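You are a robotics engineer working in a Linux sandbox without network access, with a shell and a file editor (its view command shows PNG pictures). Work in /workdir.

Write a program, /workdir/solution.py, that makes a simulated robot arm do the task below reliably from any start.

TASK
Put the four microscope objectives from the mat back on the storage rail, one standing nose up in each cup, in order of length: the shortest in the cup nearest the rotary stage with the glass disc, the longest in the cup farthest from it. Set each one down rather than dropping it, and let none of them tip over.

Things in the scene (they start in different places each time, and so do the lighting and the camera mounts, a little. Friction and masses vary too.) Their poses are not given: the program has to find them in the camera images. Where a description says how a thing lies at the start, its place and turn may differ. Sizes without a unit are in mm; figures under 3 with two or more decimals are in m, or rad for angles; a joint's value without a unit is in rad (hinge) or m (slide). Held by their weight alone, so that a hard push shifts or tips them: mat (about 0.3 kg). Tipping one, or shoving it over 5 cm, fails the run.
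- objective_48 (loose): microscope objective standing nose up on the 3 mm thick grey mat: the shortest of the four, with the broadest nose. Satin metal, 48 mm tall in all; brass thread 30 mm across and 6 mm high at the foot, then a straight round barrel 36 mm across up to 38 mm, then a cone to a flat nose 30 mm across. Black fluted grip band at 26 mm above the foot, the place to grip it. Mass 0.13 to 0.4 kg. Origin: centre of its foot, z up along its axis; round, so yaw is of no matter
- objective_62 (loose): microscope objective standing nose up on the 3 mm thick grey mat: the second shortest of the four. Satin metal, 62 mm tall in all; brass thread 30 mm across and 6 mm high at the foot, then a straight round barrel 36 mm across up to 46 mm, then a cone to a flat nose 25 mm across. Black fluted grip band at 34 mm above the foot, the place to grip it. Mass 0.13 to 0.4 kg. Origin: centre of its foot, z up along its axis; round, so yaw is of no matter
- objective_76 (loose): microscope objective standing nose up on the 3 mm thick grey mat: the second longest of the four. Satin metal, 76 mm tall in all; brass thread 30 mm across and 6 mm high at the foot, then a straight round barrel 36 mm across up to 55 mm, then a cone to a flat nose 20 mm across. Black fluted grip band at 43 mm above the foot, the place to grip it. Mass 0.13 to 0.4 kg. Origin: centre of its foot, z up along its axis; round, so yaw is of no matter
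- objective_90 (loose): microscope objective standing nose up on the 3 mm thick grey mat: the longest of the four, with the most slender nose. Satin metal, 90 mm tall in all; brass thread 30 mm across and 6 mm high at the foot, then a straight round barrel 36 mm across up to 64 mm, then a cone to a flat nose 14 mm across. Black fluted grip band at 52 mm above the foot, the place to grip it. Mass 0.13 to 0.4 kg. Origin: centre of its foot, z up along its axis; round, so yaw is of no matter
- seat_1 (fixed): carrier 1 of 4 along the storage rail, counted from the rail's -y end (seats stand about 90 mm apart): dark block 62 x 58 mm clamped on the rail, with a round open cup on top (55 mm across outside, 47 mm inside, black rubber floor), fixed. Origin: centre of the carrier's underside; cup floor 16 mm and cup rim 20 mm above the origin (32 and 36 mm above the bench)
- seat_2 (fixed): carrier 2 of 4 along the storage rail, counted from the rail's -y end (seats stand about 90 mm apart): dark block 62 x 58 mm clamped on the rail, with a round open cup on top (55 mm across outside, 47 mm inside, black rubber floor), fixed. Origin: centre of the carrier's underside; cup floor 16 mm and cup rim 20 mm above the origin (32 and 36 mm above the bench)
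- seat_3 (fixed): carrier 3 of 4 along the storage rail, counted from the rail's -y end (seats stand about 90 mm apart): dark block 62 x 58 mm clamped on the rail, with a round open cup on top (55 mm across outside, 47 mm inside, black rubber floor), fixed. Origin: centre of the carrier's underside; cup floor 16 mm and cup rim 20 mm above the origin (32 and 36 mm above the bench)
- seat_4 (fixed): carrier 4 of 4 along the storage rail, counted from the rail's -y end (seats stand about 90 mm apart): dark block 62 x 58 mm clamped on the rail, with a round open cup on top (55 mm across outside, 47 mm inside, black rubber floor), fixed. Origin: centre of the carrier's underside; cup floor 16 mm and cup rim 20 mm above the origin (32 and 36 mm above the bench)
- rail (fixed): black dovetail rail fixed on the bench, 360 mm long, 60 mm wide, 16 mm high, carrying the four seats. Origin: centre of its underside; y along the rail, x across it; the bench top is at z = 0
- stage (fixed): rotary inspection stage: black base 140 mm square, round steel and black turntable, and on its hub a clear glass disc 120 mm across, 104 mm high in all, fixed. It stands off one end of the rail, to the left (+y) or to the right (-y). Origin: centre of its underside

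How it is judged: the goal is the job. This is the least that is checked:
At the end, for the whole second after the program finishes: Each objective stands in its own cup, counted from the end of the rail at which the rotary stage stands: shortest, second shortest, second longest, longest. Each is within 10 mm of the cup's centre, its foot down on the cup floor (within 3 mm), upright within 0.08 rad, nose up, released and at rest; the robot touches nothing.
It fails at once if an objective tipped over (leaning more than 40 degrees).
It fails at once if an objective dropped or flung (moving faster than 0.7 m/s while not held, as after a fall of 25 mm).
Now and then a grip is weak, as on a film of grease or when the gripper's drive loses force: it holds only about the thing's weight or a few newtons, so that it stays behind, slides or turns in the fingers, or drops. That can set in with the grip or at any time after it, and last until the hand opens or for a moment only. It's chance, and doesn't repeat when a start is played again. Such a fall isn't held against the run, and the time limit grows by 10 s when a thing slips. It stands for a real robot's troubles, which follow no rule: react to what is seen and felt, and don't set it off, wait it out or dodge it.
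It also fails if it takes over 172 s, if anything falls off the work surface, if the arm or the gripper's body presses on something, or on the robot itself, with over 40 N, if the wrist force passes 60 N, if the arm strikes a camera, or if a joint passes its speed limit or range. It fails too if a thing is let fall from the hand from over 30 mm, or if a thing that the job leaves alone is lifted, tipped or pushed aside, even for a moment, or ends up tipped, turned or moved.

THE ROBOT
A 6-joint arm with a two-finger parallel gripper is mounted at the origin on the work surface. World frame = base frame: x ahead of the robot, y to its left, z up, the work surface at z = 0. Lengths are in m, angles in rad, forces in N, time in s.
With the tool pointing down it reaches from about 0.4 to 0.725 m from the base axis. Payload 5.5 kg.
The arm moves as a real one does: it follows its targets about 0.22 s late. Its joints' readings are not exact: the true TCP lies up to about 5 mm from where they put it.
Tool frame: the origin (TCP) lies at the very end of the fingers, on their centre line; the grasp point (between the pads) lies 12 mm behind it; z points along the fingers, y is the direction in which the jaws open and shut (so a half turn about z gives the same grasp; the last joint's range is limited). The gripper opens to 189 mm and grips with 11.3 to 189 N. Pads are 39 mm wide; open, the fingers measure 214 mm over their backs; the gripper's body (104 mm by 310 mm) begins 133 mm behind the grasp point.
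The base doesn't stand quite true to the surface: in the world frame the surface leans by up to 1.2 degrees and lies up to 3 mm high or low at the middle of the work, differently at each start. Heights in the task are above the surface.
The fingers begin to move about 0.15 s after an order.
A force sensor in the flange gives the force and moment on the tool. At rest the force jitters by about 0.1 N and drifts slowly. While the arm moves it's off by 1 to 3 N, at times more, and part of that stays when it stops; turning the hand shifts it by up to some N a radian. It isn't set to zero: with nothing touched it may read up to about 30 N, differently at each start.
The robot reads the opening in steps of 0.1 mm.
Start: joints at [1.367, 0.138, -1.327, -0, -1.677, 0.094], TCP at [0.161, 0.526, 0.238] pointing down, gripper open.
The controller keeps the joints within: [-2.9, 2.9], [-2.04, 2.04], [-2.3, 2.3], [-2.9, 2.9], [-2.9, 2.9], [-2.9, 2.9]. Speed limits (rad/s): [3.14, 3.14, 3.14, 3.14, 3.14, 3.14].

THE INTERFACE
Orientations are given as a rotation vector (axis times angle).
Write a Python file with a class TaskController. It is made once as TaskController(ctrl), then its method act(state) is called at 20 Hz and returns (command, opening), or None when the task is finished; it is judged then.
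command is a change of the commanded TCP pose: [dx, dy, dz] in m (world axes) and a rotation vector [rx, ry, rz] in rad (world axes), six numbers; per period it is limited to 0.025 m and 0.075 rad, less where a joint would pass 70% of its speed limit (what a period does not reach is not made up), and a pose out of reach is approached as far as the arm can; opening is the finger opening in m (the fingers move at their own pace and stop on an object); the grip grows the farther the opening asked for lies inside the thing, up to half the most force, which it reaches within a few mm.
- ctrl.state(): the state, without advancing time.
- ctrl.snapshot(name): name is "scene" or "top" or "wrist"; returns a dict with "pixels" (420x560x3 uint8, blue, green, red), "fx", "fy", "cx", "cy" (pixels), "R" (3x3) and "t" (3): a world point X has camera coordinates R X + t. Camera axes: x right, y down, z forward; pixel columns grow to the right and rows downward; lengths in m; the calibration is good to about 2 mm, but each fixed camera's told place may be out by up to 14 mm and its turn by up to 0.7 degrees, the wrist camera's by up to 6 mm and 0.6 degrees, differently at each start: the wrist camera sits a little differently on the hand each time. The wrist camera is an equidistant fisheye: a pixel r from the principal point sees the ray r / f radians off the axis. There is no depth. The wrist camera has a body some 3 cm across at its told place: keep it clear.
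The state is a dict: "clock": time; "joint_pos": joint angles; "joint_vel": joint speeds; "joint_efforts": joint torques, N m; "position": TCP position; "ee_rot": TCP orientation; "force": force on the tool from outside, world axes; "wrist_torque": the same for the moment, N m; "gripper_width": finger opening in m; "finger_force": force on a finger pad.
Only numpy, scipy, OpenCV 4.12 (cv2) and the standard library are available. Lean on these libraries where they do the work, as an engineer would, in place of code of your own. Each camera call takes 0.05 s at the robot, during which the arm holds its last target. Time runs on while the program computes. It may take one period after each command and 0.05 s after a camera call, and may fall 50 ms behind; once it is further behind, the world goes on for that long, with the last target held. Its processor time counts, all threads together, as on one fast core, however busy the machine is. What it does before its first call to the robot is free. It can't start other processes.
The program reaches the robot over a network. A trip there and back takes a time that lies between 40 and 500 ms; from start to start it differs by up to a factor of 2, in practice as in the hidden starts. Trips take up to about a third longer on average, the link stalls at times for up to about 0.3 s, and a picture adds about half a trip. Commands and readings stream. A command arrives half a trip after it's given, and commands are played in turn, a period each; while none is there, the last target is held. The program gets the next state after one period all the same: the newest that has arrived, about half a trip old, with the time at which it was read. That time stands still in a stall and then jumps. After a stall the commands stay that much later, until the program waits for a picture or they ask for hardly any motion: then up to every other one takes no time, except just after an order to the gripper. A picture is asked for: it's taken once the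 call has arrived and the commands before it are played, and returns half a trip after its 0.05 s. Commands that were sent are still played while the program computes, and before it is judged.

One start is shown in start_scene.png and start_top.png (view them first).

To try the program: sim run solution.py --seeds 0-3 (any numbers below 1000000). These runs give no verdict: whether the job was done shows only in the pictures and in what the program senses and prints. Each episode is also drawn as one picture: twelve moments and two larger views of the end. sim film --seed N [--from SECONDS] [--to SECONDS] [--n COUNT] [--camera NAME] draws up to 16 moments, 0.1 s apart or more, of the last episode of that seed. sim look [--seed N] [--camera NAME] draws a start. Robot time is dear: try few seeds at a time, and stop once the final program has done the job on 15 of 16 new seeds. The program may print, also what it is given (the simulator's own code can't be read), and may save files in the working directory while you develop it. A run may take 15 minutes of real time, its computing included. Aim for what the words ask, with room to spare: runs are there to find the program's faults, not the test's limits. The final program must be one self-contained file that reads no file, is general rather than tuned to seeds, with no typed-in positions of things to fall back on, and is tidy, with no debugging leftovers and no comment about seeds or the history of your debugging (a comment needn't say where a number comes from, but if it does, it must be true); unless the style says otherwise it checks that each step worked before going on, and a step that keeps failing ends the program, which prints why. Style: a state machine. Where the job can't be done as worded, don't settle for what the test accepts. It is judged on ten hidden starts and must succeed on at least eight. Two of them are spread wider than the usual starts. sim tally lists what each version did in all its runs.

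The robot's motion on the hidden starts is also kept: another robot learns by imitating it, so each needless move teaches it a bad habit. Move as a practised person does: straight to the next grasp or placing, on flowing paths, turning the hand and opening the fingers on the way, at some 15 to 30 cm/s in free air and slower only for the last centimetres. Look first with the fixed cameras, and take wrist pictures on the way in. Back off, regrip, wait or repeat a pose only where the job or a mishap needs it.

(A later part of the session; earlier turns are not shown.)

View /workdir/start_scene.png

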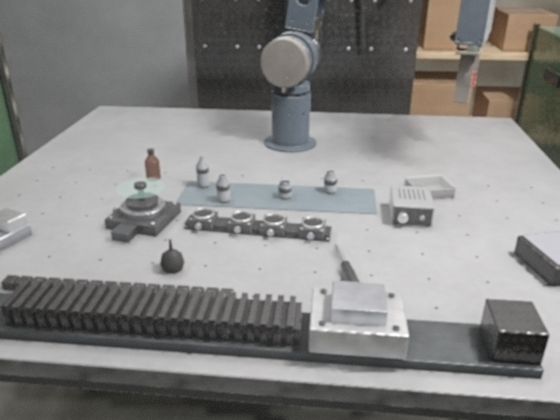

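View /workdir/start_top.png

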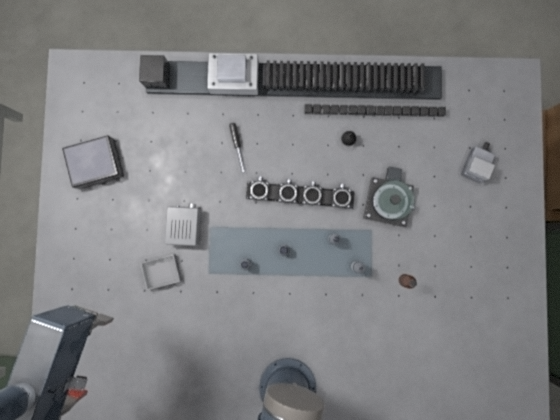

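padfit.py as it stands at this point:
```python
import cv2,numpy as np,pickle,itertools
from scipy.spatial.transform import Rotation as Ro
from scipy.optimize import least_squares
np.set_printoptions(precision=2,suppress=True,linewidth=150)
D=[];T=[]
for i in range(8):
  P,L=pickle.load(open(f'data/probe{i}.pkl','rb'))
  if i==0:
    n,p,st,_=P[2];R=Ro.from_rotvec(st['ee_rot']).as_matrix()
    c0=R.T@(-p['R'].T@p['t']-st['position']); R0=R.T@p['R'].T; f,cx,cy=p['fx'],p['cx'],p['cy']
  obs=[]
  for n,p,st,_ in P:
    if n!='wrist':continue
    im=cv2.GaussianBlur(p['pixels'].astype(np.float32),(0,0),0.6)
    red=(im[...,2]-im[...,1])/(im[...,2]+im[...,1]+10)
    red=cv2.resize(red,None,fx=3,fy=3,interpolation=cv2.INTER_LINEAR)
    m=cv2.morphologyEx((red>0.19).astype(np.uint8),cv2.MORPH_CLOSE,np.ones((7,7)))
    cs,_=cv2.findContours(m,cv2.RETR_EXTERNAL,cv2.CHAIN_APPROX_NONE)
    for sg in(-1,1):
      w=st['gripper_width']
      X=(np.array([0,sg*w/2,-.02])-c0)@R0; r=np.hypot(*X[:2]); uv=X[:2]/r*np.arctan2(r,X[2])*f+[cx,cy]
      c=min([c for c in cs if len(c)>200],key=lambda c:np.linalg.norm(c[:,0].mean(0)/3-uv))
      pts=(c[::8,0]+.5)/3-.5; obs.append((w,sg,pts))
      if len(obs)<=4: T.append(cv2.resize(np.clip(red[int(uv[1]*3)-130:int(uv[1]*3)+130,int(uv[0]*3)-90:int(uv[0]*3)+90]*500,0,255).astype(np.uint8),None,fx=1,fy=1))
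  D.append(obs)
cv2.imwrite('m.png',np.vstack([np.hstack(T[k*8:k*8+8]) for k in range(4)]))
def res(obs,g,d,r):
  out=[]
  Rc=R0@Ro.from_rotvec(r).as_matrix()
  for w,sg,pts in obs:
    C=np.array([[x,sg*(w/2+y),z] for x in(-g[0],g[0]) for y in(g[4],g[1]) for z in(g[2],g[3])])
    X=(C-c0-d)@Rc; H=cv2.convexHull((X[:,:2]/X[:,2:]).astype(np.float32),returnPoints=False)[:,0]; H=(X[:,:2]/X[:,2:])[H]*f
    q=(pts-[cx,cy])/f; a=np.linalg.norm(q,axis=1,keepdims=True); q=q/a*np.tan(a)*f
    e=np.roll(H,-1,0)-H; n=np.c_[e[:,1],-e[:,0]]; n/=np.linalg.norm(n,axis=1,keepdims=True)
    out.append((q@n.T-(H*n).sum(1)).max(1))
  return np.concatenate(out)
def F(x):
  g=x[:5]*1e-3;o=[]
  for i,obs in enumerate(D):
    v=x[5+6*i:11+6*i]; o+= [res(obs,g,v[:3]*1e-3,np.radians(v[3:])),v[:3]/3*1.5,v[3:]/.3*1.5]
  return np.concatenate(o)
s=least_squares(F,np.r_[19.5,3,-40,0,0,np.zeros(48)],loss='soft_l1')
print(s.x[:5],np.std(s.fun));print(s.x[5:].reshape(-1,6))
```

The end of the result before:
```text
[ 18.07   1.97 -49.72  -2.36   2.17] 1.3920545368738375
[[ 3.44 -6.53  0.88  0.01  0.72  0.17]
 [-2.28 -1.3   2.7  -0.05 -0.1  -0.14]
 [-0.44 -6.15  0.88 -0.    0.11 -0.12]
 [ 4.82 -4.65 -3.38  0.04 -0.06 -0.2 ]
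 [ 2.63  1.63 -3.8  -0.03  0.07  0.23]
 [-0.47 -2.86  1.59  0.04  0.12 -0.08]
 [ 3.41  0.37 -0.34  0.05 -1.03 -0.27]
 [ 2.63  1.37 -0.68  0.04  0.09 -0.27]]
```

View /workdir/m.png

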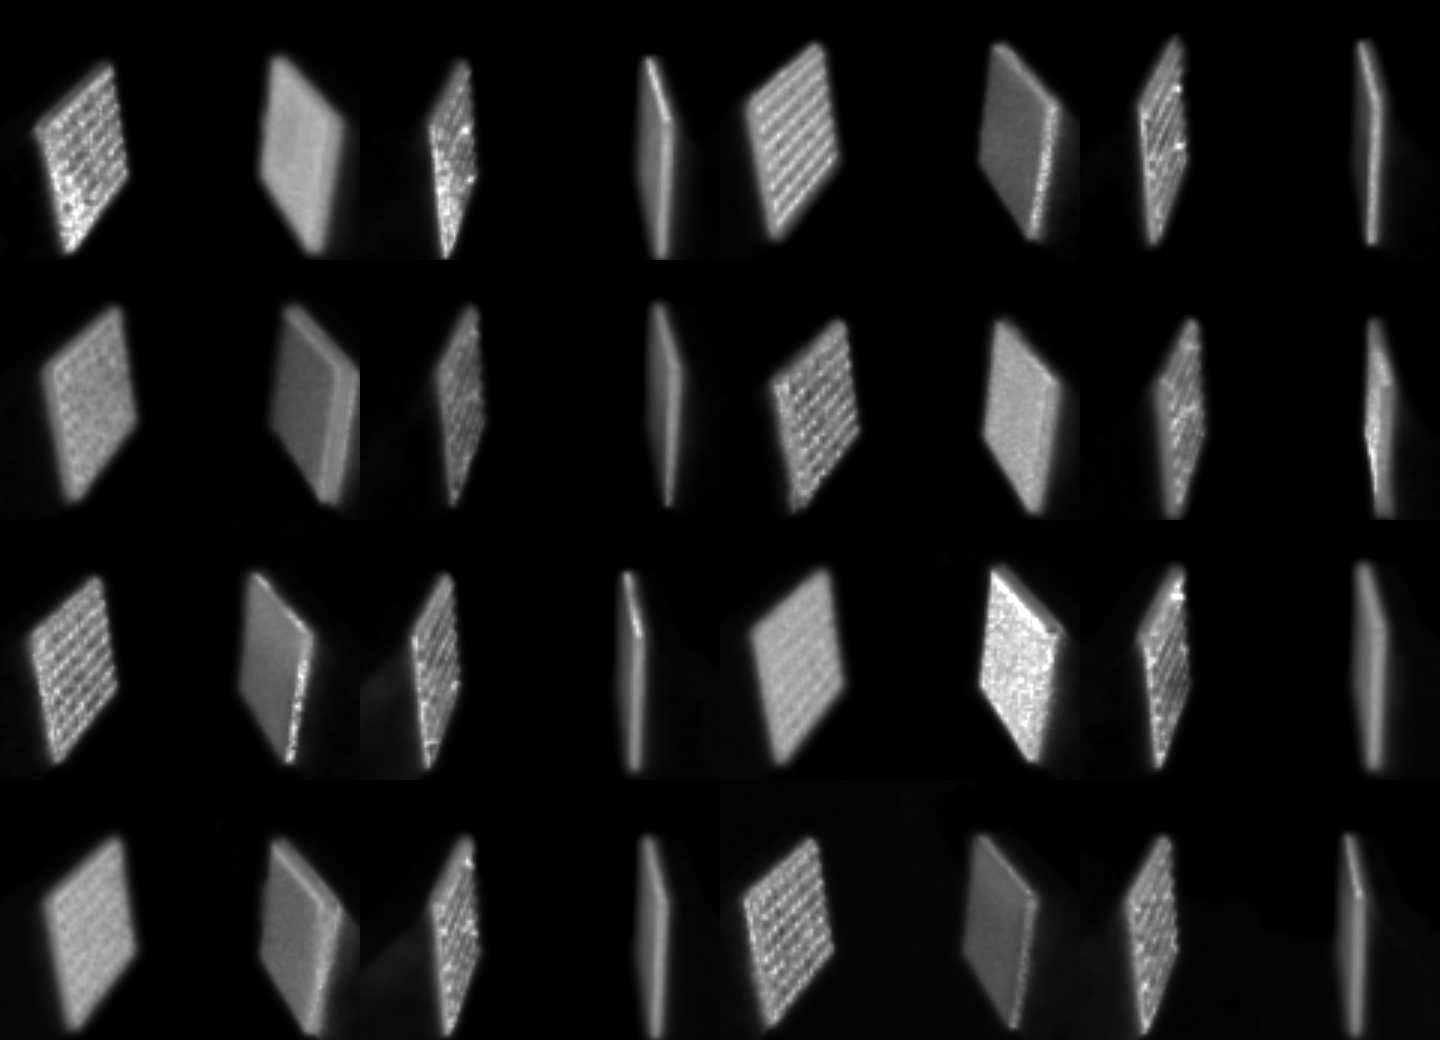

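```bash
cd /workdir; python3 - <<'E'
s=open('padfit.py').read()
s=s.replace("red=(im[...,2]-im[...,1])/(im[...,2]+im[...,1]+10)","red=(im[...,2]-im[...,1])")
s=s.replace("    m=cv2.morphologyEx((red>0.19).astype(np.uint8),cv2.MORPH_CLOSE,np.ones((7,7)))\n","    m=((red>0.5*cv2.dilate(cv2.GaussianBlur(red,(0,0),2),np.ones((19,19))))&(red>14)).astype(np.uint8)\n")
s=s.replace("obs.append((w,sg,pts))","obs.append((w,sg,pts)); IM[id(pts)]=p['pixels']").replace("D=[];","IM={};D=[];")
s=s.replace("np.r_[19.5,3,-40,0,0,","np.r_[19.5,3,-50,0,-1,")
s+='''
T=[];g=s.x[:5]*1e-3
for i,obs in enumerate(D):
  v=s.x[5+6*i:11+6*i];Rc=R0@Ro.from_rotvec(np.radians(v[3:])).as_matrix()
  print([round(np.std(res([o],g,v[:3]*1e-3,np.radians(v[3:]))),2) for o in obs])
  for w,sg,pts in obs[:4]:
    C=np.array([[x,sg*(w/2+y),z] for x in(-g[0],g[0]) for y in(g[4],g[1]) for z in(g[2],g[3])])
    X=(C-c0-v[:3]*1e-3)@Rc;r=np.hypot(X[:,0],X[:,1])[:,None];uv=X[:,:2]/r*np.arctan2(r,X[:,2:])*f+[cx,cy]
    o=(uv.mean(0)-[24,42]).astype(int);t=cv2.resize(IM[id(pts)][o[1]:o[1]+84,o[0]:o[0]+48],None,fx=5,fy=5,interpolation=cv2.INTER_CUBIC)
    for q in uv: cv2.circle(t,tuple(((q-o+.5)*5).astype(int)),2,(0,255,0),-1)
    for q in pts: cv2.circle(t,tuple(((q-o+.5)*5).astype(int)),1,(255,255,0),-1)
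    T.append(t)
cv2.imwrite('m.png',np.vstack([np.hstack(T[k*8:k*8+8]) for k in range(4)]))
'''
open('padfit.py','w').write(s)
E
python3 padfit.py
```

View /workdir/m.png

```text
[ 17.51   3.07 -48.06  -3.67   0.41] 0.5993055196673224
[[ 2.46 -6.51  0.71  0.1   0.74  0.1 ]
 [-2.46 -2.33  3.18 -0.05  0.18  0.08]
 [-1.4  -4.44  2.39 -0.04 -0.33 -0.04]
 [ 4.27 -3.29 -2.43  0.04 -0.39 -0.27]
 [ 2.8  -0.02 -4.48  0.04  0.49  0.09]
 [-0.91 -3.13  1.65  0.    0.26  0.12]
 [ 3.2  -1.64 -1.18  0.05 -0.44 -0.17]
 [ 1.81  1.31 -0.84  0.13  0.19  0.07]]
[np.float64(0.53), np.float64(0.33), np.float64(0.71), np.float64(0.33), np.float64(0.28), np.float64(0.34), np.float64(1.14), np.float64(0.33), np.float64(0.36), np.float64(0.47)]
[np.float64(0.19), np.float64(0.39), np.float64(0.29), np.float64(0.37), np.float64(0.57), np.float64(0.64)]
[np.float64(0.2), np.float64(0.65), np.float64(0.55), np.float64(0.52), np.float64(0.31), np.float64(0.76)]
[np.float64(0.36), np.float64(0.31), np.float64(0.41), np.float64(0.32), np.float64(0.41), np.float64(0.28)]
[np.float64(0.66), np.float64(1.09), np.float64(0.53), np.float64(0.44), np.float64(0.53), np.float64(0.45)]
[np.float64(0.4), np.float64(0.42), np.float64(0.59), np.float64(0.33), np.float64(0.5), np.float64(0.3)]
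[np.float64(0.31), np.float64(0.35), np.float64(0.38), np.float64(0.31), np.float64(0.32), np.float64(0.5)]
[np.float64(0.66), np.float64(0.78), np.float64(0.34), np.float64(0.4), np.float64(0.36), np.float64(0.34)]
```

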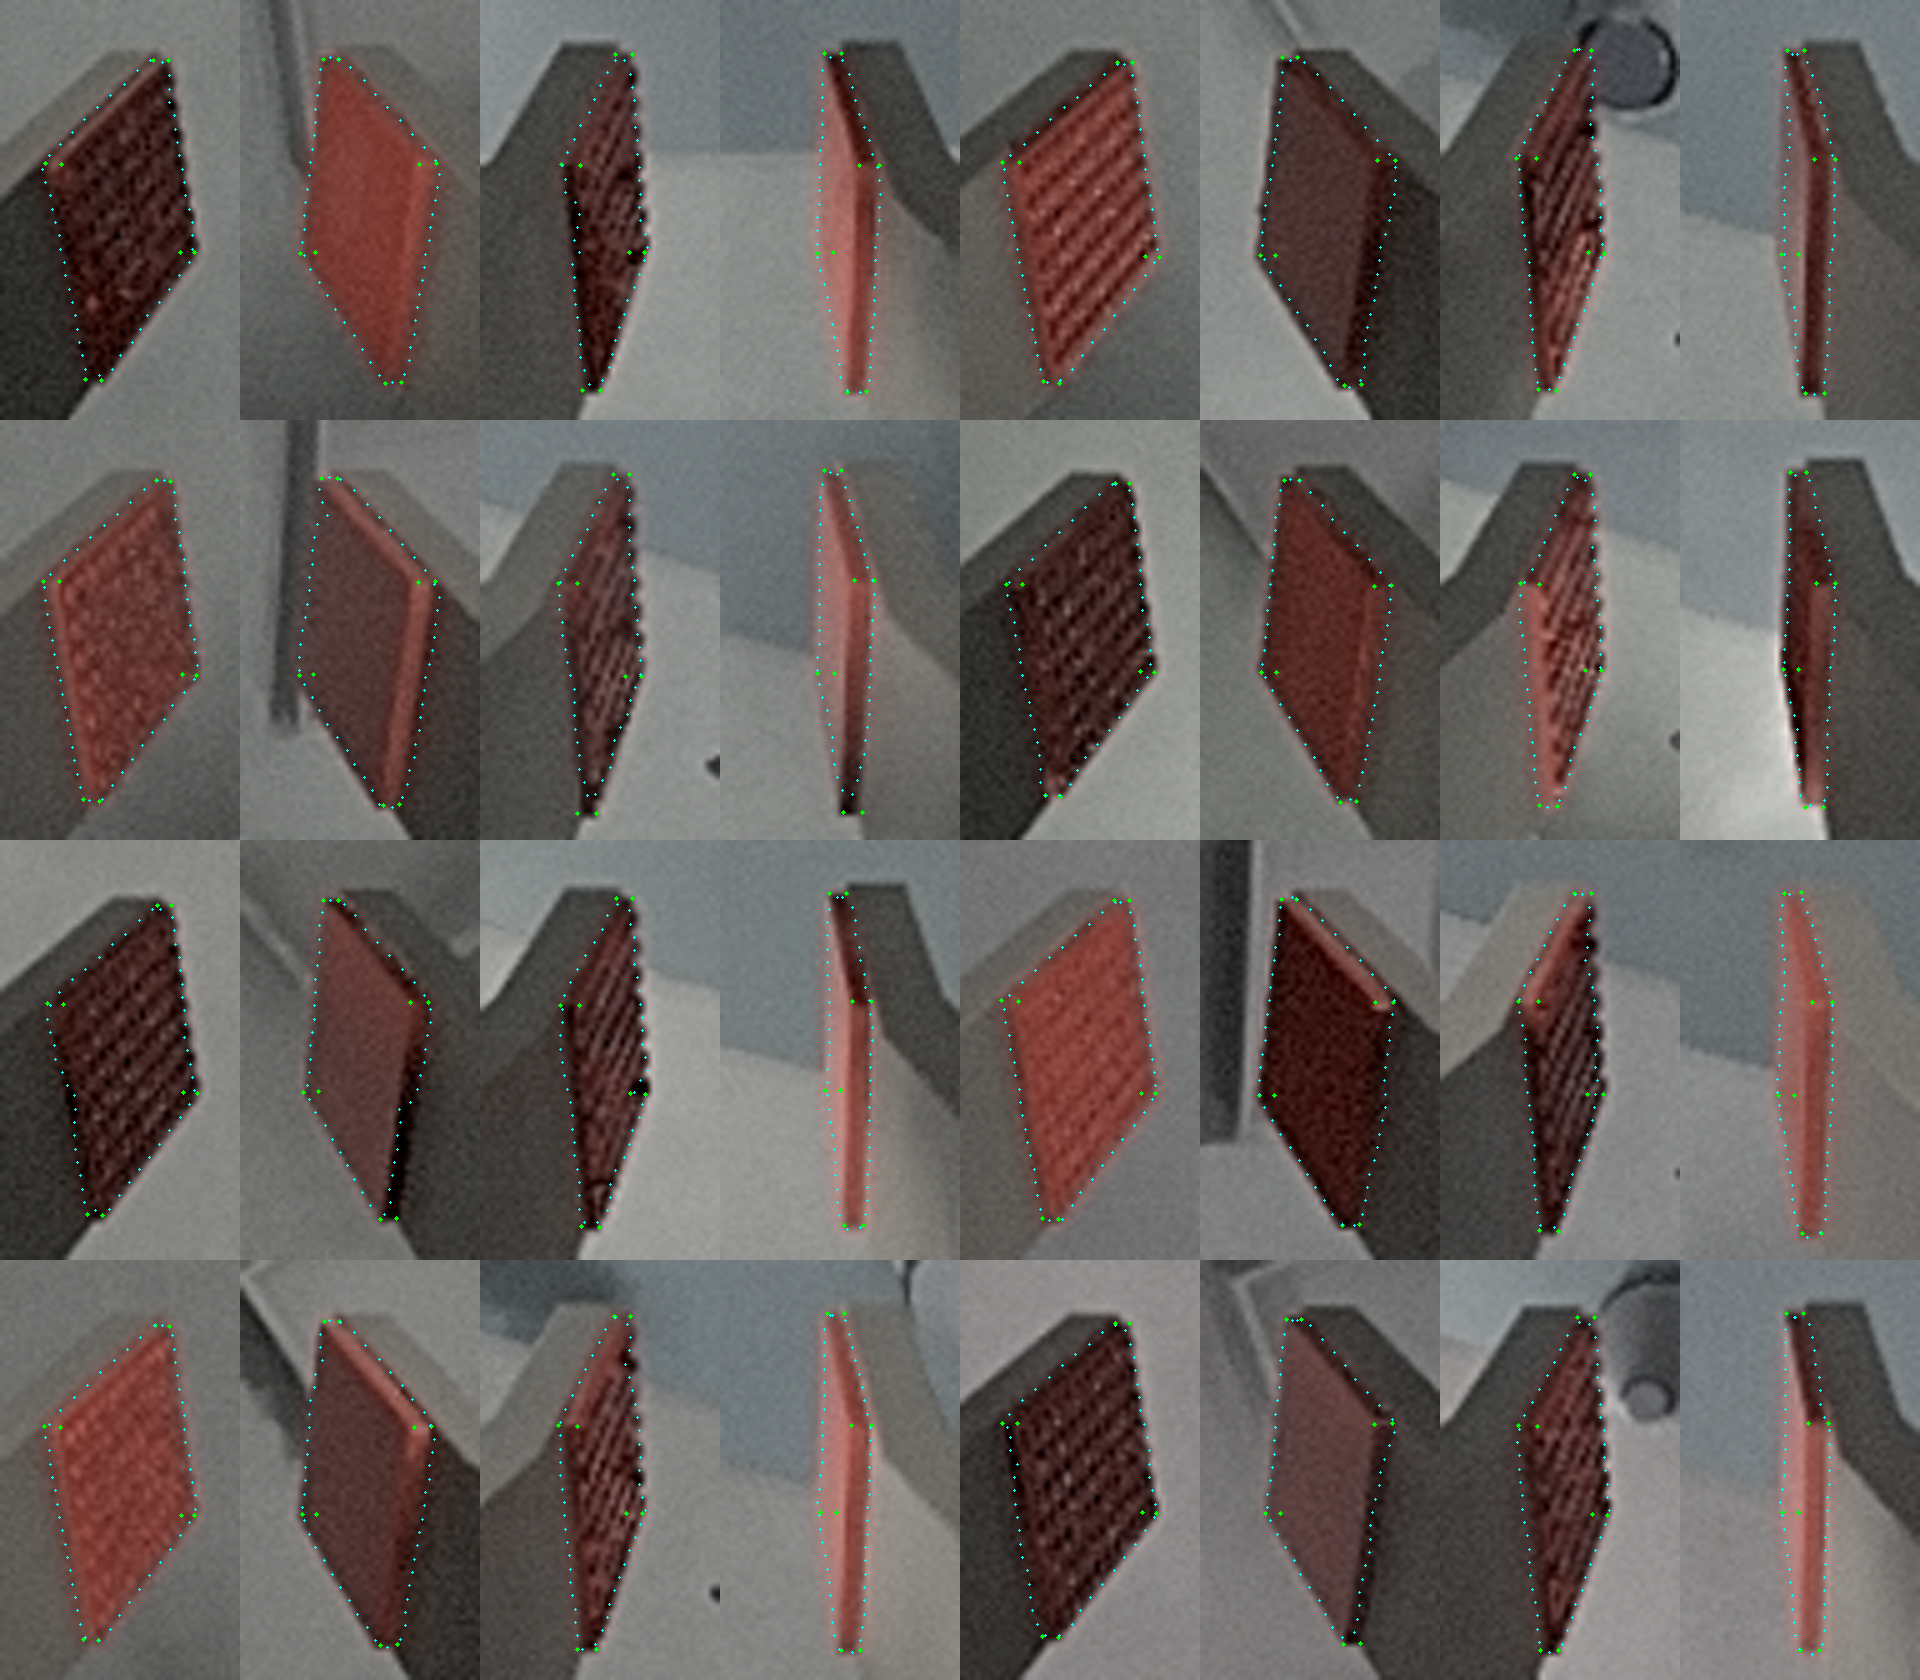

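```bash
cd /workdir; cat > vis.py <<'E'
import itertools
from collections import namedtuple

import cv2
import numpy as np
from scipy import ndimage
from scipy.optimize import least_squares, linear_sum_assignment
from scipy.spatial.transform import Rotation

cv2.setNumThreads(1)

Kind = namedtuple("Kind", "height shoulder band nose ring")
KINDS = (Kind(0.048, 0.038, 0.026, 0.0150, 0.0116), Kind(0.062, 0.046, 0.034, 0.0125, 0.0095),
         Kind(0.076, 0.055, 0.043, 0.0100, 0.0074), Kind(0.090, 0.064, 0.052, 0.0070, 0.0046))
BARREL = 0.018
MAT_TOP, CUP_FLOOR, CUP_RIM, RIM_RADIUS, GLASS = 0.003, 0.032, 0.036, 0.0255, 0.100
X, Y, Z = np.eye(3)


def unit(v):
    return v / np.linalg.norm(v, axis=-1, keepdims=True)


class View:
    """A picture and the pose of the camera that took it."""

    def __init__(self, shot, fisheye=False):
        self.colour = shot["pixels"].astype(np.float32)
        self.shade = np.log(cv2.GaussianBlur(self.colour.mean(axis=2), (0, 0), 0.6) + 15)
        self.focal = np.array([shot["fx"], shot["fy"]])
        self.centre = np.array([shot["cx"], shot["cy"]])
        self.R = np.array(shot["R"])
        self.eye = -self.R.T @ shot["t"]
        self.fisheye = fisheye

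    def project(self, points):
        p = (points - self.eye) @ self.R.T
        if self.fisheye:
            r = np.hypot(p[..., :1], p[..., 1:2]) + 1e-9
            return p[..., :2] * (np.arctan2(r, p[..., 2:]) / r) * self.focal + self.centre
        return p[..., :2] / p[..., 2:] * self.focal + self.centre

    def sample(self, image, points):
        uv = self.project(points).astype(np.float32)
        return cv2.remap(image, uv, None, cv2.INTER_LINEAR, borderMode=cv2.BORDER_REPLICATE)

    def balanced(self):
        return self.colour / np.median(self.colour[150:300:3, ::3].reshape(-1, 3), axis=0).astype(np.float32)


def grid(centre, half_x, half_y, step):
    nx, ny = round(half_x / step), round(half_y / step)
    return centre + step * (np.arange(-nx, nx + 1)[:, None, None] * X + np.arange(-ny, ny + 1)[:, None] * Y)


def radii(half, step):
    return np.linalg.norm(grid(np.zeros(3), half, half, step), axis=2).astype(np.float32)


def peaks(score, spacing, count):
    rows, cols = np.nonzero(score == cv2.dilate(score, np.ones((2 * spacing + 1,) * 2)))
    best = np.argsort(-score[rows, cols])[:count]
    return rows[best], cols[best]


def correlate(image, template):
    m = len(template) // 2
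    return cv2.matchTemplate(cv2.copyMakeBorder(image, m, m, m, m, cv2.BORDER_REPLICATE), template, cv2.TM_CCOEFF_NORMED)


def workspace(height, step):
    return grid(np.array([0.55, 0.0, height]), 0.28, 0.66, step)


def find_cups(top):
    step = 0.002
    points = workspace(CUP_RIM, step)
    r = radii(0.028, step)
    template = np.exp(-0.5 * ((r - RIM_RADIUS) / 0.0035) ** 2)
    score = correlate(top.sample(top.shade, points), template)
    at = peaks(score, 12, 10)
    spots, quality = points[at][:, :2], score[at]
    best, cups = 0, None
    for four in map(list, itertools.combinations(range(len(spots)), 4)):
        row = spots[four][np.argsort(spots[four, 1])]
        gaps = np.linalg.norm(np.diff(row, axis=0), axis=1)
        along = unit(row[3] - row[0])
        bend = np.abs((row - row[0]) @ [along[1], -along[0]]).max()
        if bend < 0.008 and gaps.min() > 0.06 and gaps.max() < 0.125 and quality[four].sum() > best:
            best, cups = quality[four].sum(), row
    return cups, np.round(quality[:6],2)


def stage_side(views, cups):
    step = 0.005
    points = workspace(GLASS, step)
    green = 0
    for view in views:
        b, g, r = cv2.split(view.sample(view.balanced(), points))
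        green = green + cv2.blur(np.clip(g - np.maximum(r, b), -0.01, 0.08), (17, 17))
    along = (points[..., :2] - cups.mean(axis=0)) @ unit(cups[3] - cups[0])
    return [green[along * s > 0.18].max() for s in (-1, 1)]


def find_objectives(top):
    step = 0.002
    points = workspace(MAT_TOP, step)
    b, g, r = cv2.split(cv2.GaussianBlur(top.sample(top.balanced(), points), (0, 0), 1.5))
    blue = (b - r) / (b + r + 0.1)
    level = cv2.blur(blue, (50, 150)).max()
    labels, _ = ndimage.label(ndimage.binary_opening(blue > level / 2, iterations=2))
    mat = labels == np.argmax(np.bincount(labels.ravel())[1:]) + 1
    box = cv2.boxPoints(cv2.minAreaRect(cv2.findNonZero(mat.astype(np.uint8))))
    inside = cv2.erode(cv2.fillConvexPoly(np.zeros(mat.shape, np.uint8), np.int32(np.round(box)), 1), np.ones((7, 7)))
    grey = (cv2.morphologyEx(blue, cv2.MORPH_CLOSE, np.ones((31, 31))) - blue) * inside / level
    score = cv2.GaussianBlur(grey, (0, 0), 4)
    at = peaks(score, 13, 6)
    spots = points[at]
    spots = spots + (top.eye - spots) * 0.045 / top.eye[2]
    return spots[:4, :2], np.round(score[at],2), score


def rank_objectives(scene, spots):
    s = cv2.blur(scene.shade, (7, 1))
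    dark = np.minimum(np.roll(s, 4, axis=0), np.roll(s, -4, axis=0)) - s
    dark = cv2.GaussianBlur(cv2.dilate(np.clip(dark, 0, None), np.ones((1, 3))), (0, 0), 0.7)
    dark = np.sqrt(dark)
    maps = np.zeros((4, 4, 41, 41))
    for i, spot in enumerate(spots):
        front = spot + 0.9 * BARREL * unit(scene.eye[:2] - spot)
        for k, kind in enumerate(KINDS):
            uv = scene.project(np.r_[front, MAT_TOP + kind.band])
            maps[i, k] = cv2.getRectSubPix(dark, (41, 41), tuple(uv))
    sc = sorted(((maps[range(4), order].sum(axis=0).max(), order) for order in itertools.permutations(range(4))), reverse=True)
    return sc[0][1], round(sc[0][0],2), round(sc[1][0],2)


def find_ring(view, guess, radius, sign, reach):
    """sign +1: bright ring"""
    width = 0.004 if sign > 0 else 0.002
    step = width / 3
    r = radii(radius + 1.5 * width, step)
    u = (r - radius) / (0.5 * width)
    template = sign * (1 - u * u) * np.exp(-0.5 * u * u)
    m = len(r) // 2
    points = grid(guess, reach + m * step, reach + m * step, step)
    score = cv2.matchTemplate(view.sample(view.shade, points), template, cv2.TM_CCORR if False else cv2.TM_CCOEFF)
    angle = np.linspace(0, 2 * np.pi, 40, endpoint=False)
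    spokes = np.c_[np.cos(angle), np.sin(angle), 0 * angle]
    offsets = np.arange(-20, 21) * width / 10
    found = []
    for centre in points[m:, m:][peaks(score, 4, 3)]:
        profile = sign * view.sample(view.shade, centre + spokes[:, None] * (radius + offsets)[:, None])
        ridge = profile[:, 10:-10] - np.maximum(profile[:, :-20], profile[:, 20:])
        contrast = ridge.max(axis=1)
        where = offsets[10:-10][(2 * profile[:, 10:-10] - profile[:, :-20] - profile[:, 20:]).argmax(axis=1)]
        weight = strength = np.clip(contrast / (0.3 if sign > 0 else 0.12), 1e-3, 1)
        A = np.c_[spokes[:, :2], np.ones(len(angle))]
        for _ in range(4):
            fit = np.linalg.lstsq(A * weight[:, None], where * weight, rcond=None)[0]
            weight = strength / (1 + ((A @ fit - where) / (0.3 * width)) ** 2)
        found.append((weight.mean(), centre + np.r_[fit[:2], 0], radius + fit[2]))
    return max(found, key=lambda f: f[0])
E
cat > t1.py <<'E'
from vis import *
import pickle,time
np.set_printoptions(precision=3,suppress=True,linewidth=170)
T=[]
for i in range(8):
  P,L=pickle.load(open(f'data/probe{i}.pkl','rb'))
  t=time.process_time()
  top,scene=View(P[0][1]),View(P[1][1])
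  cups,q=find_cups(top); sp,q2,sc=find_objectives(top); rk=rank_objectives(scene,sp)
  print(i,q,np.array(stage_side([top,scene],cups)),q2,rk,time.process_time()-t)
  T.append(np.clip(sc[150:260,150:510]*300,0,255).astype(np.uint8))
  for n,p,st,_ in P[3:]:
    if n!='wrist':continue
    v=View(p,True)
    for s,k0 in zip(sp,rk[0]):
      t=time.process_time()
      r=[find_ring(v,np.r_[s,MAT_TOP+k.height],k.ring,-1,.03) for k in KINDS]
      print('   ',k0,np.array([a[0] for a in r]),np.array([a[2]/k.ring for a,k in zip(r,KINDS)]),(r[k0][1][:2]-s)*1e3,v.project(r[k0][1]).round(),round(time.process_time()-t,3))
    r=[find_ring(v,np.r_[c,CUP_RIM],RIM_RADIUS,1,.03) for c in cups]
    print('  cups',np.array([a[0] for a in r]),np.array([a[2] for a in r])*1e3,np.array([a[1][:2]-c for a,c in zip(r,cups)]).ravel().round(3)*1e3)
cv2.imwrite('m.png',np.vstack(T))
E
python3 t1.py
```

```text
0 [0.91 0.9  0.89 0.88 0.6  0.56] [0.006 0.036] [0.8  0.73 0.64 0.53 0.07 0.05] ((3, 2, 1, 0), np.float64(2.2), np.float64(2.04)) 0.08339031500000016
    3 [0.283 0.246 0.335 0.779] [0.941 1.007 1.433 1.077] [-13.69   -7.713] [265. 197.] 0.01
    2 [0.293 0.417 0.668 0.51 ] [1.008 0.78  1.015 1.284] [ -9.43  -13.871] [358. 216.] 0.008
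    1 [0.478 0.568 0.537 0.504] [0.865 1.022 1.142 1.327] [-11.652 -15.234] [397. 231.] 0.008
    0 [0.487 0.407 0.408 0.445] [1.007 1.094 1.259 1.47 ] [-10.083 -17.238] [443. 190.] 0.008
  cups [0.935 0.976 0.956 0.947] [25.31  25.334 25.532 25.871] [ -9.  -3.  -9.  -3. -10.  -2. -10.  -1.]
    3 [0.23  0.245 0.721 0.93 ] [1.067 0.989 0.806 1.178] [-14.422  -2.675] [116. 214.] 0.008
    2 [0.318 0.547 0.644 0.411] [0.763 0.862 1.048 1.316] [-10.078 -11.582] [231. 235.] 0.008
    1 [0.434 0.626 0.597 0.489] [0.896 0.992 1.148 0.825] [-12.081 -13.525] [289. 253.] 0.008
    0 [0.733 0.537 0.486 0.454] [1.032 1.117 1.313 1.572] [-10.327 -17.168] [358. 200.] 0.008
  cups [0.95  0.971 0.968 0.916] [25.548 25.862 25.919 26.2  ] [-8. -3. -8. -2. -8.  0. -9.  3.]
    3 [0.228 0.236 0.219 0.284] [1.257 1.164 1.065 0.797] [ 22.151 -19.511] [144. 309.] 0.008
    2 [0.241 0.265 0.374 0.45 ] [1.015 1.097 1.01  1.21 ] [-14.595 -11.77 ] [237. 352.] 0.008
    1 [0.263 0.232 0.315 0.191] [1.019 1.078 0.954 0.965] [ 16.143 -12.993] [286. 341.] 0.008
    0 [0.472 0.398 0.42  0.52 ] [1.027 1.127 1.094 1.353] [-13.165 -17.596] [347. 317.] 0.008
  cups [0.945 0.967 0.959 0.968] [25.579 25.781 25.967 26.166] [-10.  -4. -11.  -3. -12.   0. -13.   3.]
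    3 [0.193 0.222 0.229 0.325] [0.964 0.926 1.162 1.403] [23.735 -4.624] [151. 270.] 0.009
    2 [0.239 0.228 0.315 0.335] [1.126 0.975 1.111 1.458] [23.423  3.186] [211. 343.] 0.008
    1 [0.151 0.145 0.128 0.194] [0.975 1.052 0.986 0.919] [-8.773 27.961] [206. 375.] 0.008
    0 [0.103 0.113 0.183 0.19 ] [0.986 0.978 0.892 1.011] [-4.473 24.096] [282. 377.] 0.008
  cups [0.214 0.394 0.83  0.95 ] [26.541 25.541 25.589 26.176] [ -5. -11.  -7.  -8.  -8.  -6.  -9.  -4.]
1 [0.87 0.85 0.84 0.84 0.54 0.53] [0.029 0.003] [0.89 0.83 0.78 0.67 0.1  0.08] ((2, 0, 3, 1), np.float64(1.72), np.float64(1.5)) 0.07481762799999991
    2 [0.302 0.358 0.472 0.437] [0.69  0.838 1.048 1.204] [-6.766 -5.658] [409. 263.] 0.01
    0 [0.617 0.85  0.621 0.497] [0.881 1.03  1.19  1.454] [-4.732  3.987] [237. 180.] 0.009
    3 [0.225 0.267 0.286 0.344] [1.009 1.014 1.293 1.391] [-2.445 20.627] [443. 258.] 0.008
    1 [0.589 0.528 0.487 0.498] [1.014 1.123 1.247 0.939] [-2.504  2.308] [221. 233.] 0.008
  cups [0.971 0.965 0.964 0.969] [25.877 25.815 25.703 25.585] [  3. -12.   3. -10.   2.  -6.   2.  -5.]
    2 [0.323 0.375 0.511 0.496] [1.067 0.865 0.971 1.165] [-7.674 -1.664] [249. 287.] 0.008
    0 [0.341 0.391 0.465 0.38 ] [1.157 0.91  1.112 1.137] [ 5.58 -9.05] [ 79. 238.] 0.008
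    3 [0.211 0.192 0.255 0.424] [1.077 1.048 1.77  0.992] [12.012  9.359] [299. 260.] 0.008
    1 [0.461 0.519 0.433 0.466] [0.987 1.1   1.161 1.347] [ 0.153 -3.51 ] [ 80. 294.] 0.008
  cups [0.975 0.95  0.93  0.602] [26.007 25.868 25.765 25.684] [ 2. -7.  3. -4.  2. -1.  2.  1.]
2 [0.86 0.83 0.83 0.82 0.55 0.53] [0.002 0.02 ] [0.77 0.6  0.51 0.4  0.09 0.05] ((2, 0, 1, 3), np.float64(2.85), np.float64(2.28)) 0.06181676700000005
    2 [0.194 0.239 0.312 0.413] [1.214 0.918 0.892 1.188] [-10.96  -26.304] [451. 254.] 0.009
    0 [0.338 0.454 0.463 0.455] [0.925 1.029 1.165 1.186] [-12.969 -29.463] [453. 289.] 0.009
    1 [0.432 0.711 0.588 0.498] [0.881 1.015 1.157 1.435] [-16.951 -23.687] [357. 225.] 0.009
    3 [0.291 0.344 0.35  0.657] [1.006 1.371 1.423 1.06 ] [-11.777 -20.492] [199. 182.] 0.009
  cups [0.926 0.969 0.965 0.953] [25.693 25.631 25.742 25.749] [ -7. -18.  -8. -17.  -8. -17.  -8. -16.]
    2 [0.273 0.293 0.522 0.393] [0.987 1.007 0.906 0.861] [-13.415 -21.651] [303. 265.] 0.009
    0 [0.219 0.27  0.233 0.326] [0.895 1.07  1.363 0.9  ] [25.441 22.227] [306. 266.] 0.009
    1 [0.27  0.321 0.372 0.438] [1.031 0.967 1.121 1.336] [-18.901 -18.827] [176. 262.] 0.009
    3 [0.182 0.225 0.409 0.329] [1.088 1.389 0.814 1.111] [-13.471 -17.068] [ 31. 262.] 0.009
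  cups [0.943 0.962 0.969 0.938] [25.871 25.785 25.688 25.367] [-10. -15. -11. -14. -11. -13. -11. -12.]
3 [0.84 0.83 0.83 0.81 0.56 0.51] [ 0.032 -0.002] [1.42 1.1  0.98 0.88 0.1  0.09] ((3, 1, 2, 0), np.float64(2.16), np.float64(1.92)) 0.06636484099999995
    3 [0.293 0.295 0.215 0.371] [1.228 1.404 1.346 0.94 ] [15.71   0.584] [164. 231.] 0.009
    1 [0.355 0.447 0.475 0.416] [0.884 1.026 1.146 1.255] [  6.359 -15.024] [469. 262.] 0.008
    2 [0.244 0.427 0.541 0.436] [1.009 0.841 1.034 1.18 ] [18.214 -4.208] [409. 260.] 0.008
    0 [0.674 0.536 0.477 0.481] [1.001 1.128 1.206 1.421] [14.829  8.872] [227. 204.] 0.008
  cups [0.919 0.951 0.963 0.961] [25.722 25.517 25.334 25.304] [14. -8. 14. -5. 14. -5. 15. -4.]
    3 [0.224 0.236 0.26  0.345] [1.085 0.863 0.983 0.981] [-0.251 22.063] [ 25. 314.] 0.009
    1 [0.636 0.652 0.435 0.496] [0.895 1.041 1.123 1.35 ] [  5.352 -12.073] [347. 263.] 0.008
    2 [0.281 0.503 0.594 0.527] [0.997 0.834 1.009 1.285] [17.955 -3.181] [251. 283.] 0.008
    0 [0.343 0.367 0.377 0.445] [0.955 1.129 1.155 0.769] [15.553  5.523] [ 76. 268.] 0.008
  cups [0.956 0.965 0.974 0.963] [25.55  25.326 25.134 25.073] [12. -5. 12. -3. 12. -4. 13. -4.]
4 [0.88 0.87 0.86 0.85 0.57 0.55] [ 0.053 -0.001] [0.7  0.56 0.52 0.35 0.1  0.05] ((3, 2, 1, 0), np.float64(1.76), np.float64(1.64)) 0.06546341
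    3 [0.273 0.232 0.324 0.741] [0.997 1.027 1.372 1.101] [-6.352  1.688] [213. 183.] 0.009
    2 [0.231 0.247 0.283 0.352] [1.282 1.307 1.312 1.258] [19.384 18.224] [468. 298.] 0.009
    1 [0.615 0.66  0.474 0.452] [0.904 1.06  1.22  1.511] [-11.099   8.156] [166. 209.] 0.009
    0 [0.485 0.525 0.449 0.454] [0.991 1.108 1.171 1.218] [-2.532 -5.921] [431. 248.] 0.009
  cups [0.767 0.953 0.944 0.93 ] [24.885 24.985 24.963 24.994] [ 1.  3.  1.  2. -0.  1. -2.  2.]
    3 [0.35  0.295 0.197 0.368] [1.144 1.087 0.868 0.772] [-18.45   -4.546] [ 47. 269.] 0.009
    2 [0.23  0.294 0.365 0.461] [1.075 1.359 1.013 1.299] [ 2.39  -7.858] [382. 316.] 0.008
    1 [0.388 0.469 0.509 0.359] [0.856 1.012 1.157 1.4  ] [-12.639  14.336] [ 32. 285.] 0.008
    0 [0.561 0.602 0.467 0.437] [0.983 1.103 1.245 1.457] [-2.304 -4.266] [289. 258.] 0.008
  cups [0.96  0.948 0.953 0.956] [25.129 25.246 25.328 25.288] [ 3.  1.  2.  1.  1.  1. -1.  3.]
5 [0.82 0.81 0.81 0.8  0.61 0.5 ] [0.054 0.017] [1.12 0.87 0.58 0.56 0.09 0.08] ((2, 3, 0, 1), np.float64(2.91), np.float64(2.36)) 0.06558416900000008
    2 [0.205 0.24  0.197 0.309] [1.053 1.62  1.464 0.513] [32.168 29.997] [489. 262.] 0.009
    3 [0.263 0.309 0.392 0.39 ] [1.098 1.193 0.816 0.99 ] [-4.482  5.294] [369. 227.] 0.008
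    0 [0.393 0.499 0.417 0.475] [0.972 1.092 1.229 1.292] [-7.038 -3.826] [400. 264.] 0.008
    1 [0.496 0.794 0.556 0.496] [0.885 1.024 1.17  1.452] [-11.194   9.65 ] [259. 185.] 0.008
  cups [0.84  0.925 0.947 0.967] [25.164 25.219 25.239 25.623] [1. 9. 1. 9. 1. 9. 1. 8.]
    2 [0.229 0.258 0.529 0.513] [1.111 0.965 0.893 1.228] [-2.444  2.566] [394. 284.] 0.008
    3 [0.271 0.318 0.4   0.509] [0.983 1.023 0.954 1.006] [-22.581 -27.074] [208. 280.] 0.008
    0 [0.568 0.534 0.53  0.505] [0.991 1.076 1.197 1.423] [-7.424 -4.171] [259. 285.] 0.008
    1 [0.365 0.462 0.526 0.407] [0.869 0.995 1.125 1.397] [-12.204  11.722] [ 81. 247.] 0.008
  cups [0.929 0.972 0.951 0.965] [25.446 25.556 25.659 25.756] [ 1.  9.  1.  9.  1. 10.  1. 10.]
6 [0.85 0.84 0.84 0.81 0.55 0.54] [0.016 0.052] [0.8  0.67 0.62 0.57 0.08 0.05] ((0, 2, 3, 1), np.float64(2.45), np.float64(2.41)) 0.061916218000000356
    0 [0.287 0.311 0.269 0.56 ] [1.045 0.986 1.269 0.977] [  1.545 -14.841] [176. 209.] 0.009
    2 [0.199 0.228 0.208 0.156] [1.082 1.078 1.137 1.245] [ 3.288 28.477] [474. 289.] 0.009
    3 [0.308 0.539 0.714 0.598] [1.041 0.812 0.999 1.319] [-16.058 -11.025] [333. 239.] 0.009
    1 [0.186 0.252 0.254 0.233] [1.177 0.94  1.079 1.134] [-6.853 14.674] [457. 235.] 0.009
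  cups [0.947 0.961 0.969 0.967] [25.409 25.434 25.542 25.526] [-15.  -7. -16.  -8. -15.  -9. -14.  -7.]
    0 [0.156 0.2   0.249 0.202] [1.153 1.279 0.923 1.322] [-21.228   5.328] [ 39. 294.] 0.01
    2 [0.376 0.46  0.598 0.499] [0.859 0.968 1.134 1.271] [-9.015 -8.916] [396. 301.] 0.01
    3 [0.247 0.264 0.355 0.46 ] [0.971 0.887 0.903 1.211] [-10.955 -19.078] [154. 280.] 0.009
    1 [0.701 0.647 0.493 0.446] [0.99  1.113 1.233 1.425] [-11.15  -16.103] [342. 240.] 0.009
  cups [0.961 0.974 0.972 0.938] [25.554 25.472 25.399 25.047] [-15.  -5. -17.  -5. -16.  -5. -15.  -4.]
7 [0.86 0.85 0.8  0.78 0.59 0.55] [0.014 0.07 ] [0.88 0.6  0.52 0.4  0.13 0.08] ((3, 2, 0, 1), np.float64(2.47), np.float64(2.21)) 0.06556219100000016
    3 [0.323 0.413 0.472 0.635] [1.007 1.031 0.864 1.08 ] [ 10.228 -17.243] [221. 251.] 0.009
    2 [0.183 0.214 0.211 0.203] [1.197 1.41  0.846 0.937] [  7.483 -28.506] [498. 272.] 0.009
    0 [0.454 0.387 0.4   0.511] [1.039 1.074 1.257 1.047] [ -2.706 -19.919] [380. 243.] 0.009
    1 [0.625 0.722 0.631 0.499] [0.891 1.026 1.171 0.94 ] [ -3.743 -16.42 ] [340. 199.] 0.009
  cups [0.942 0.942 0.951 0.948] [25.279 25.314 25.277 25.305] [ 11. -15.   9. -16.   9. -15.   7. -13.]
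    3 [0.221 0.245 0.253 0.221] [0.895 1.392 1.068 1.002] [ 9.146 26.686] [ 46. 310.] 0.009
    2 [0.241 0.266 0.488 0.517] [0.902 0.821 1.036 1.251] [  6.192 -25.645] [395. 265.] 0.008
    0 [0.495 0.48  0.469 0.626] [0.987 1.005 1.117 0.84 ] [ -4.24  -16.797] [220. 270.] 0.009
    1 [0.594 0.683 0.444 0.483] [0.9   1.05  1.202 1.405] [ -4.425 -12.464] [148. 240.] 0.009
  cups [0.935 0.939 0.914 0.579] [25.482 25.487 25.441 25.485] [ 11. -14.   9. -14.   9. -12.   8. -10.]
```

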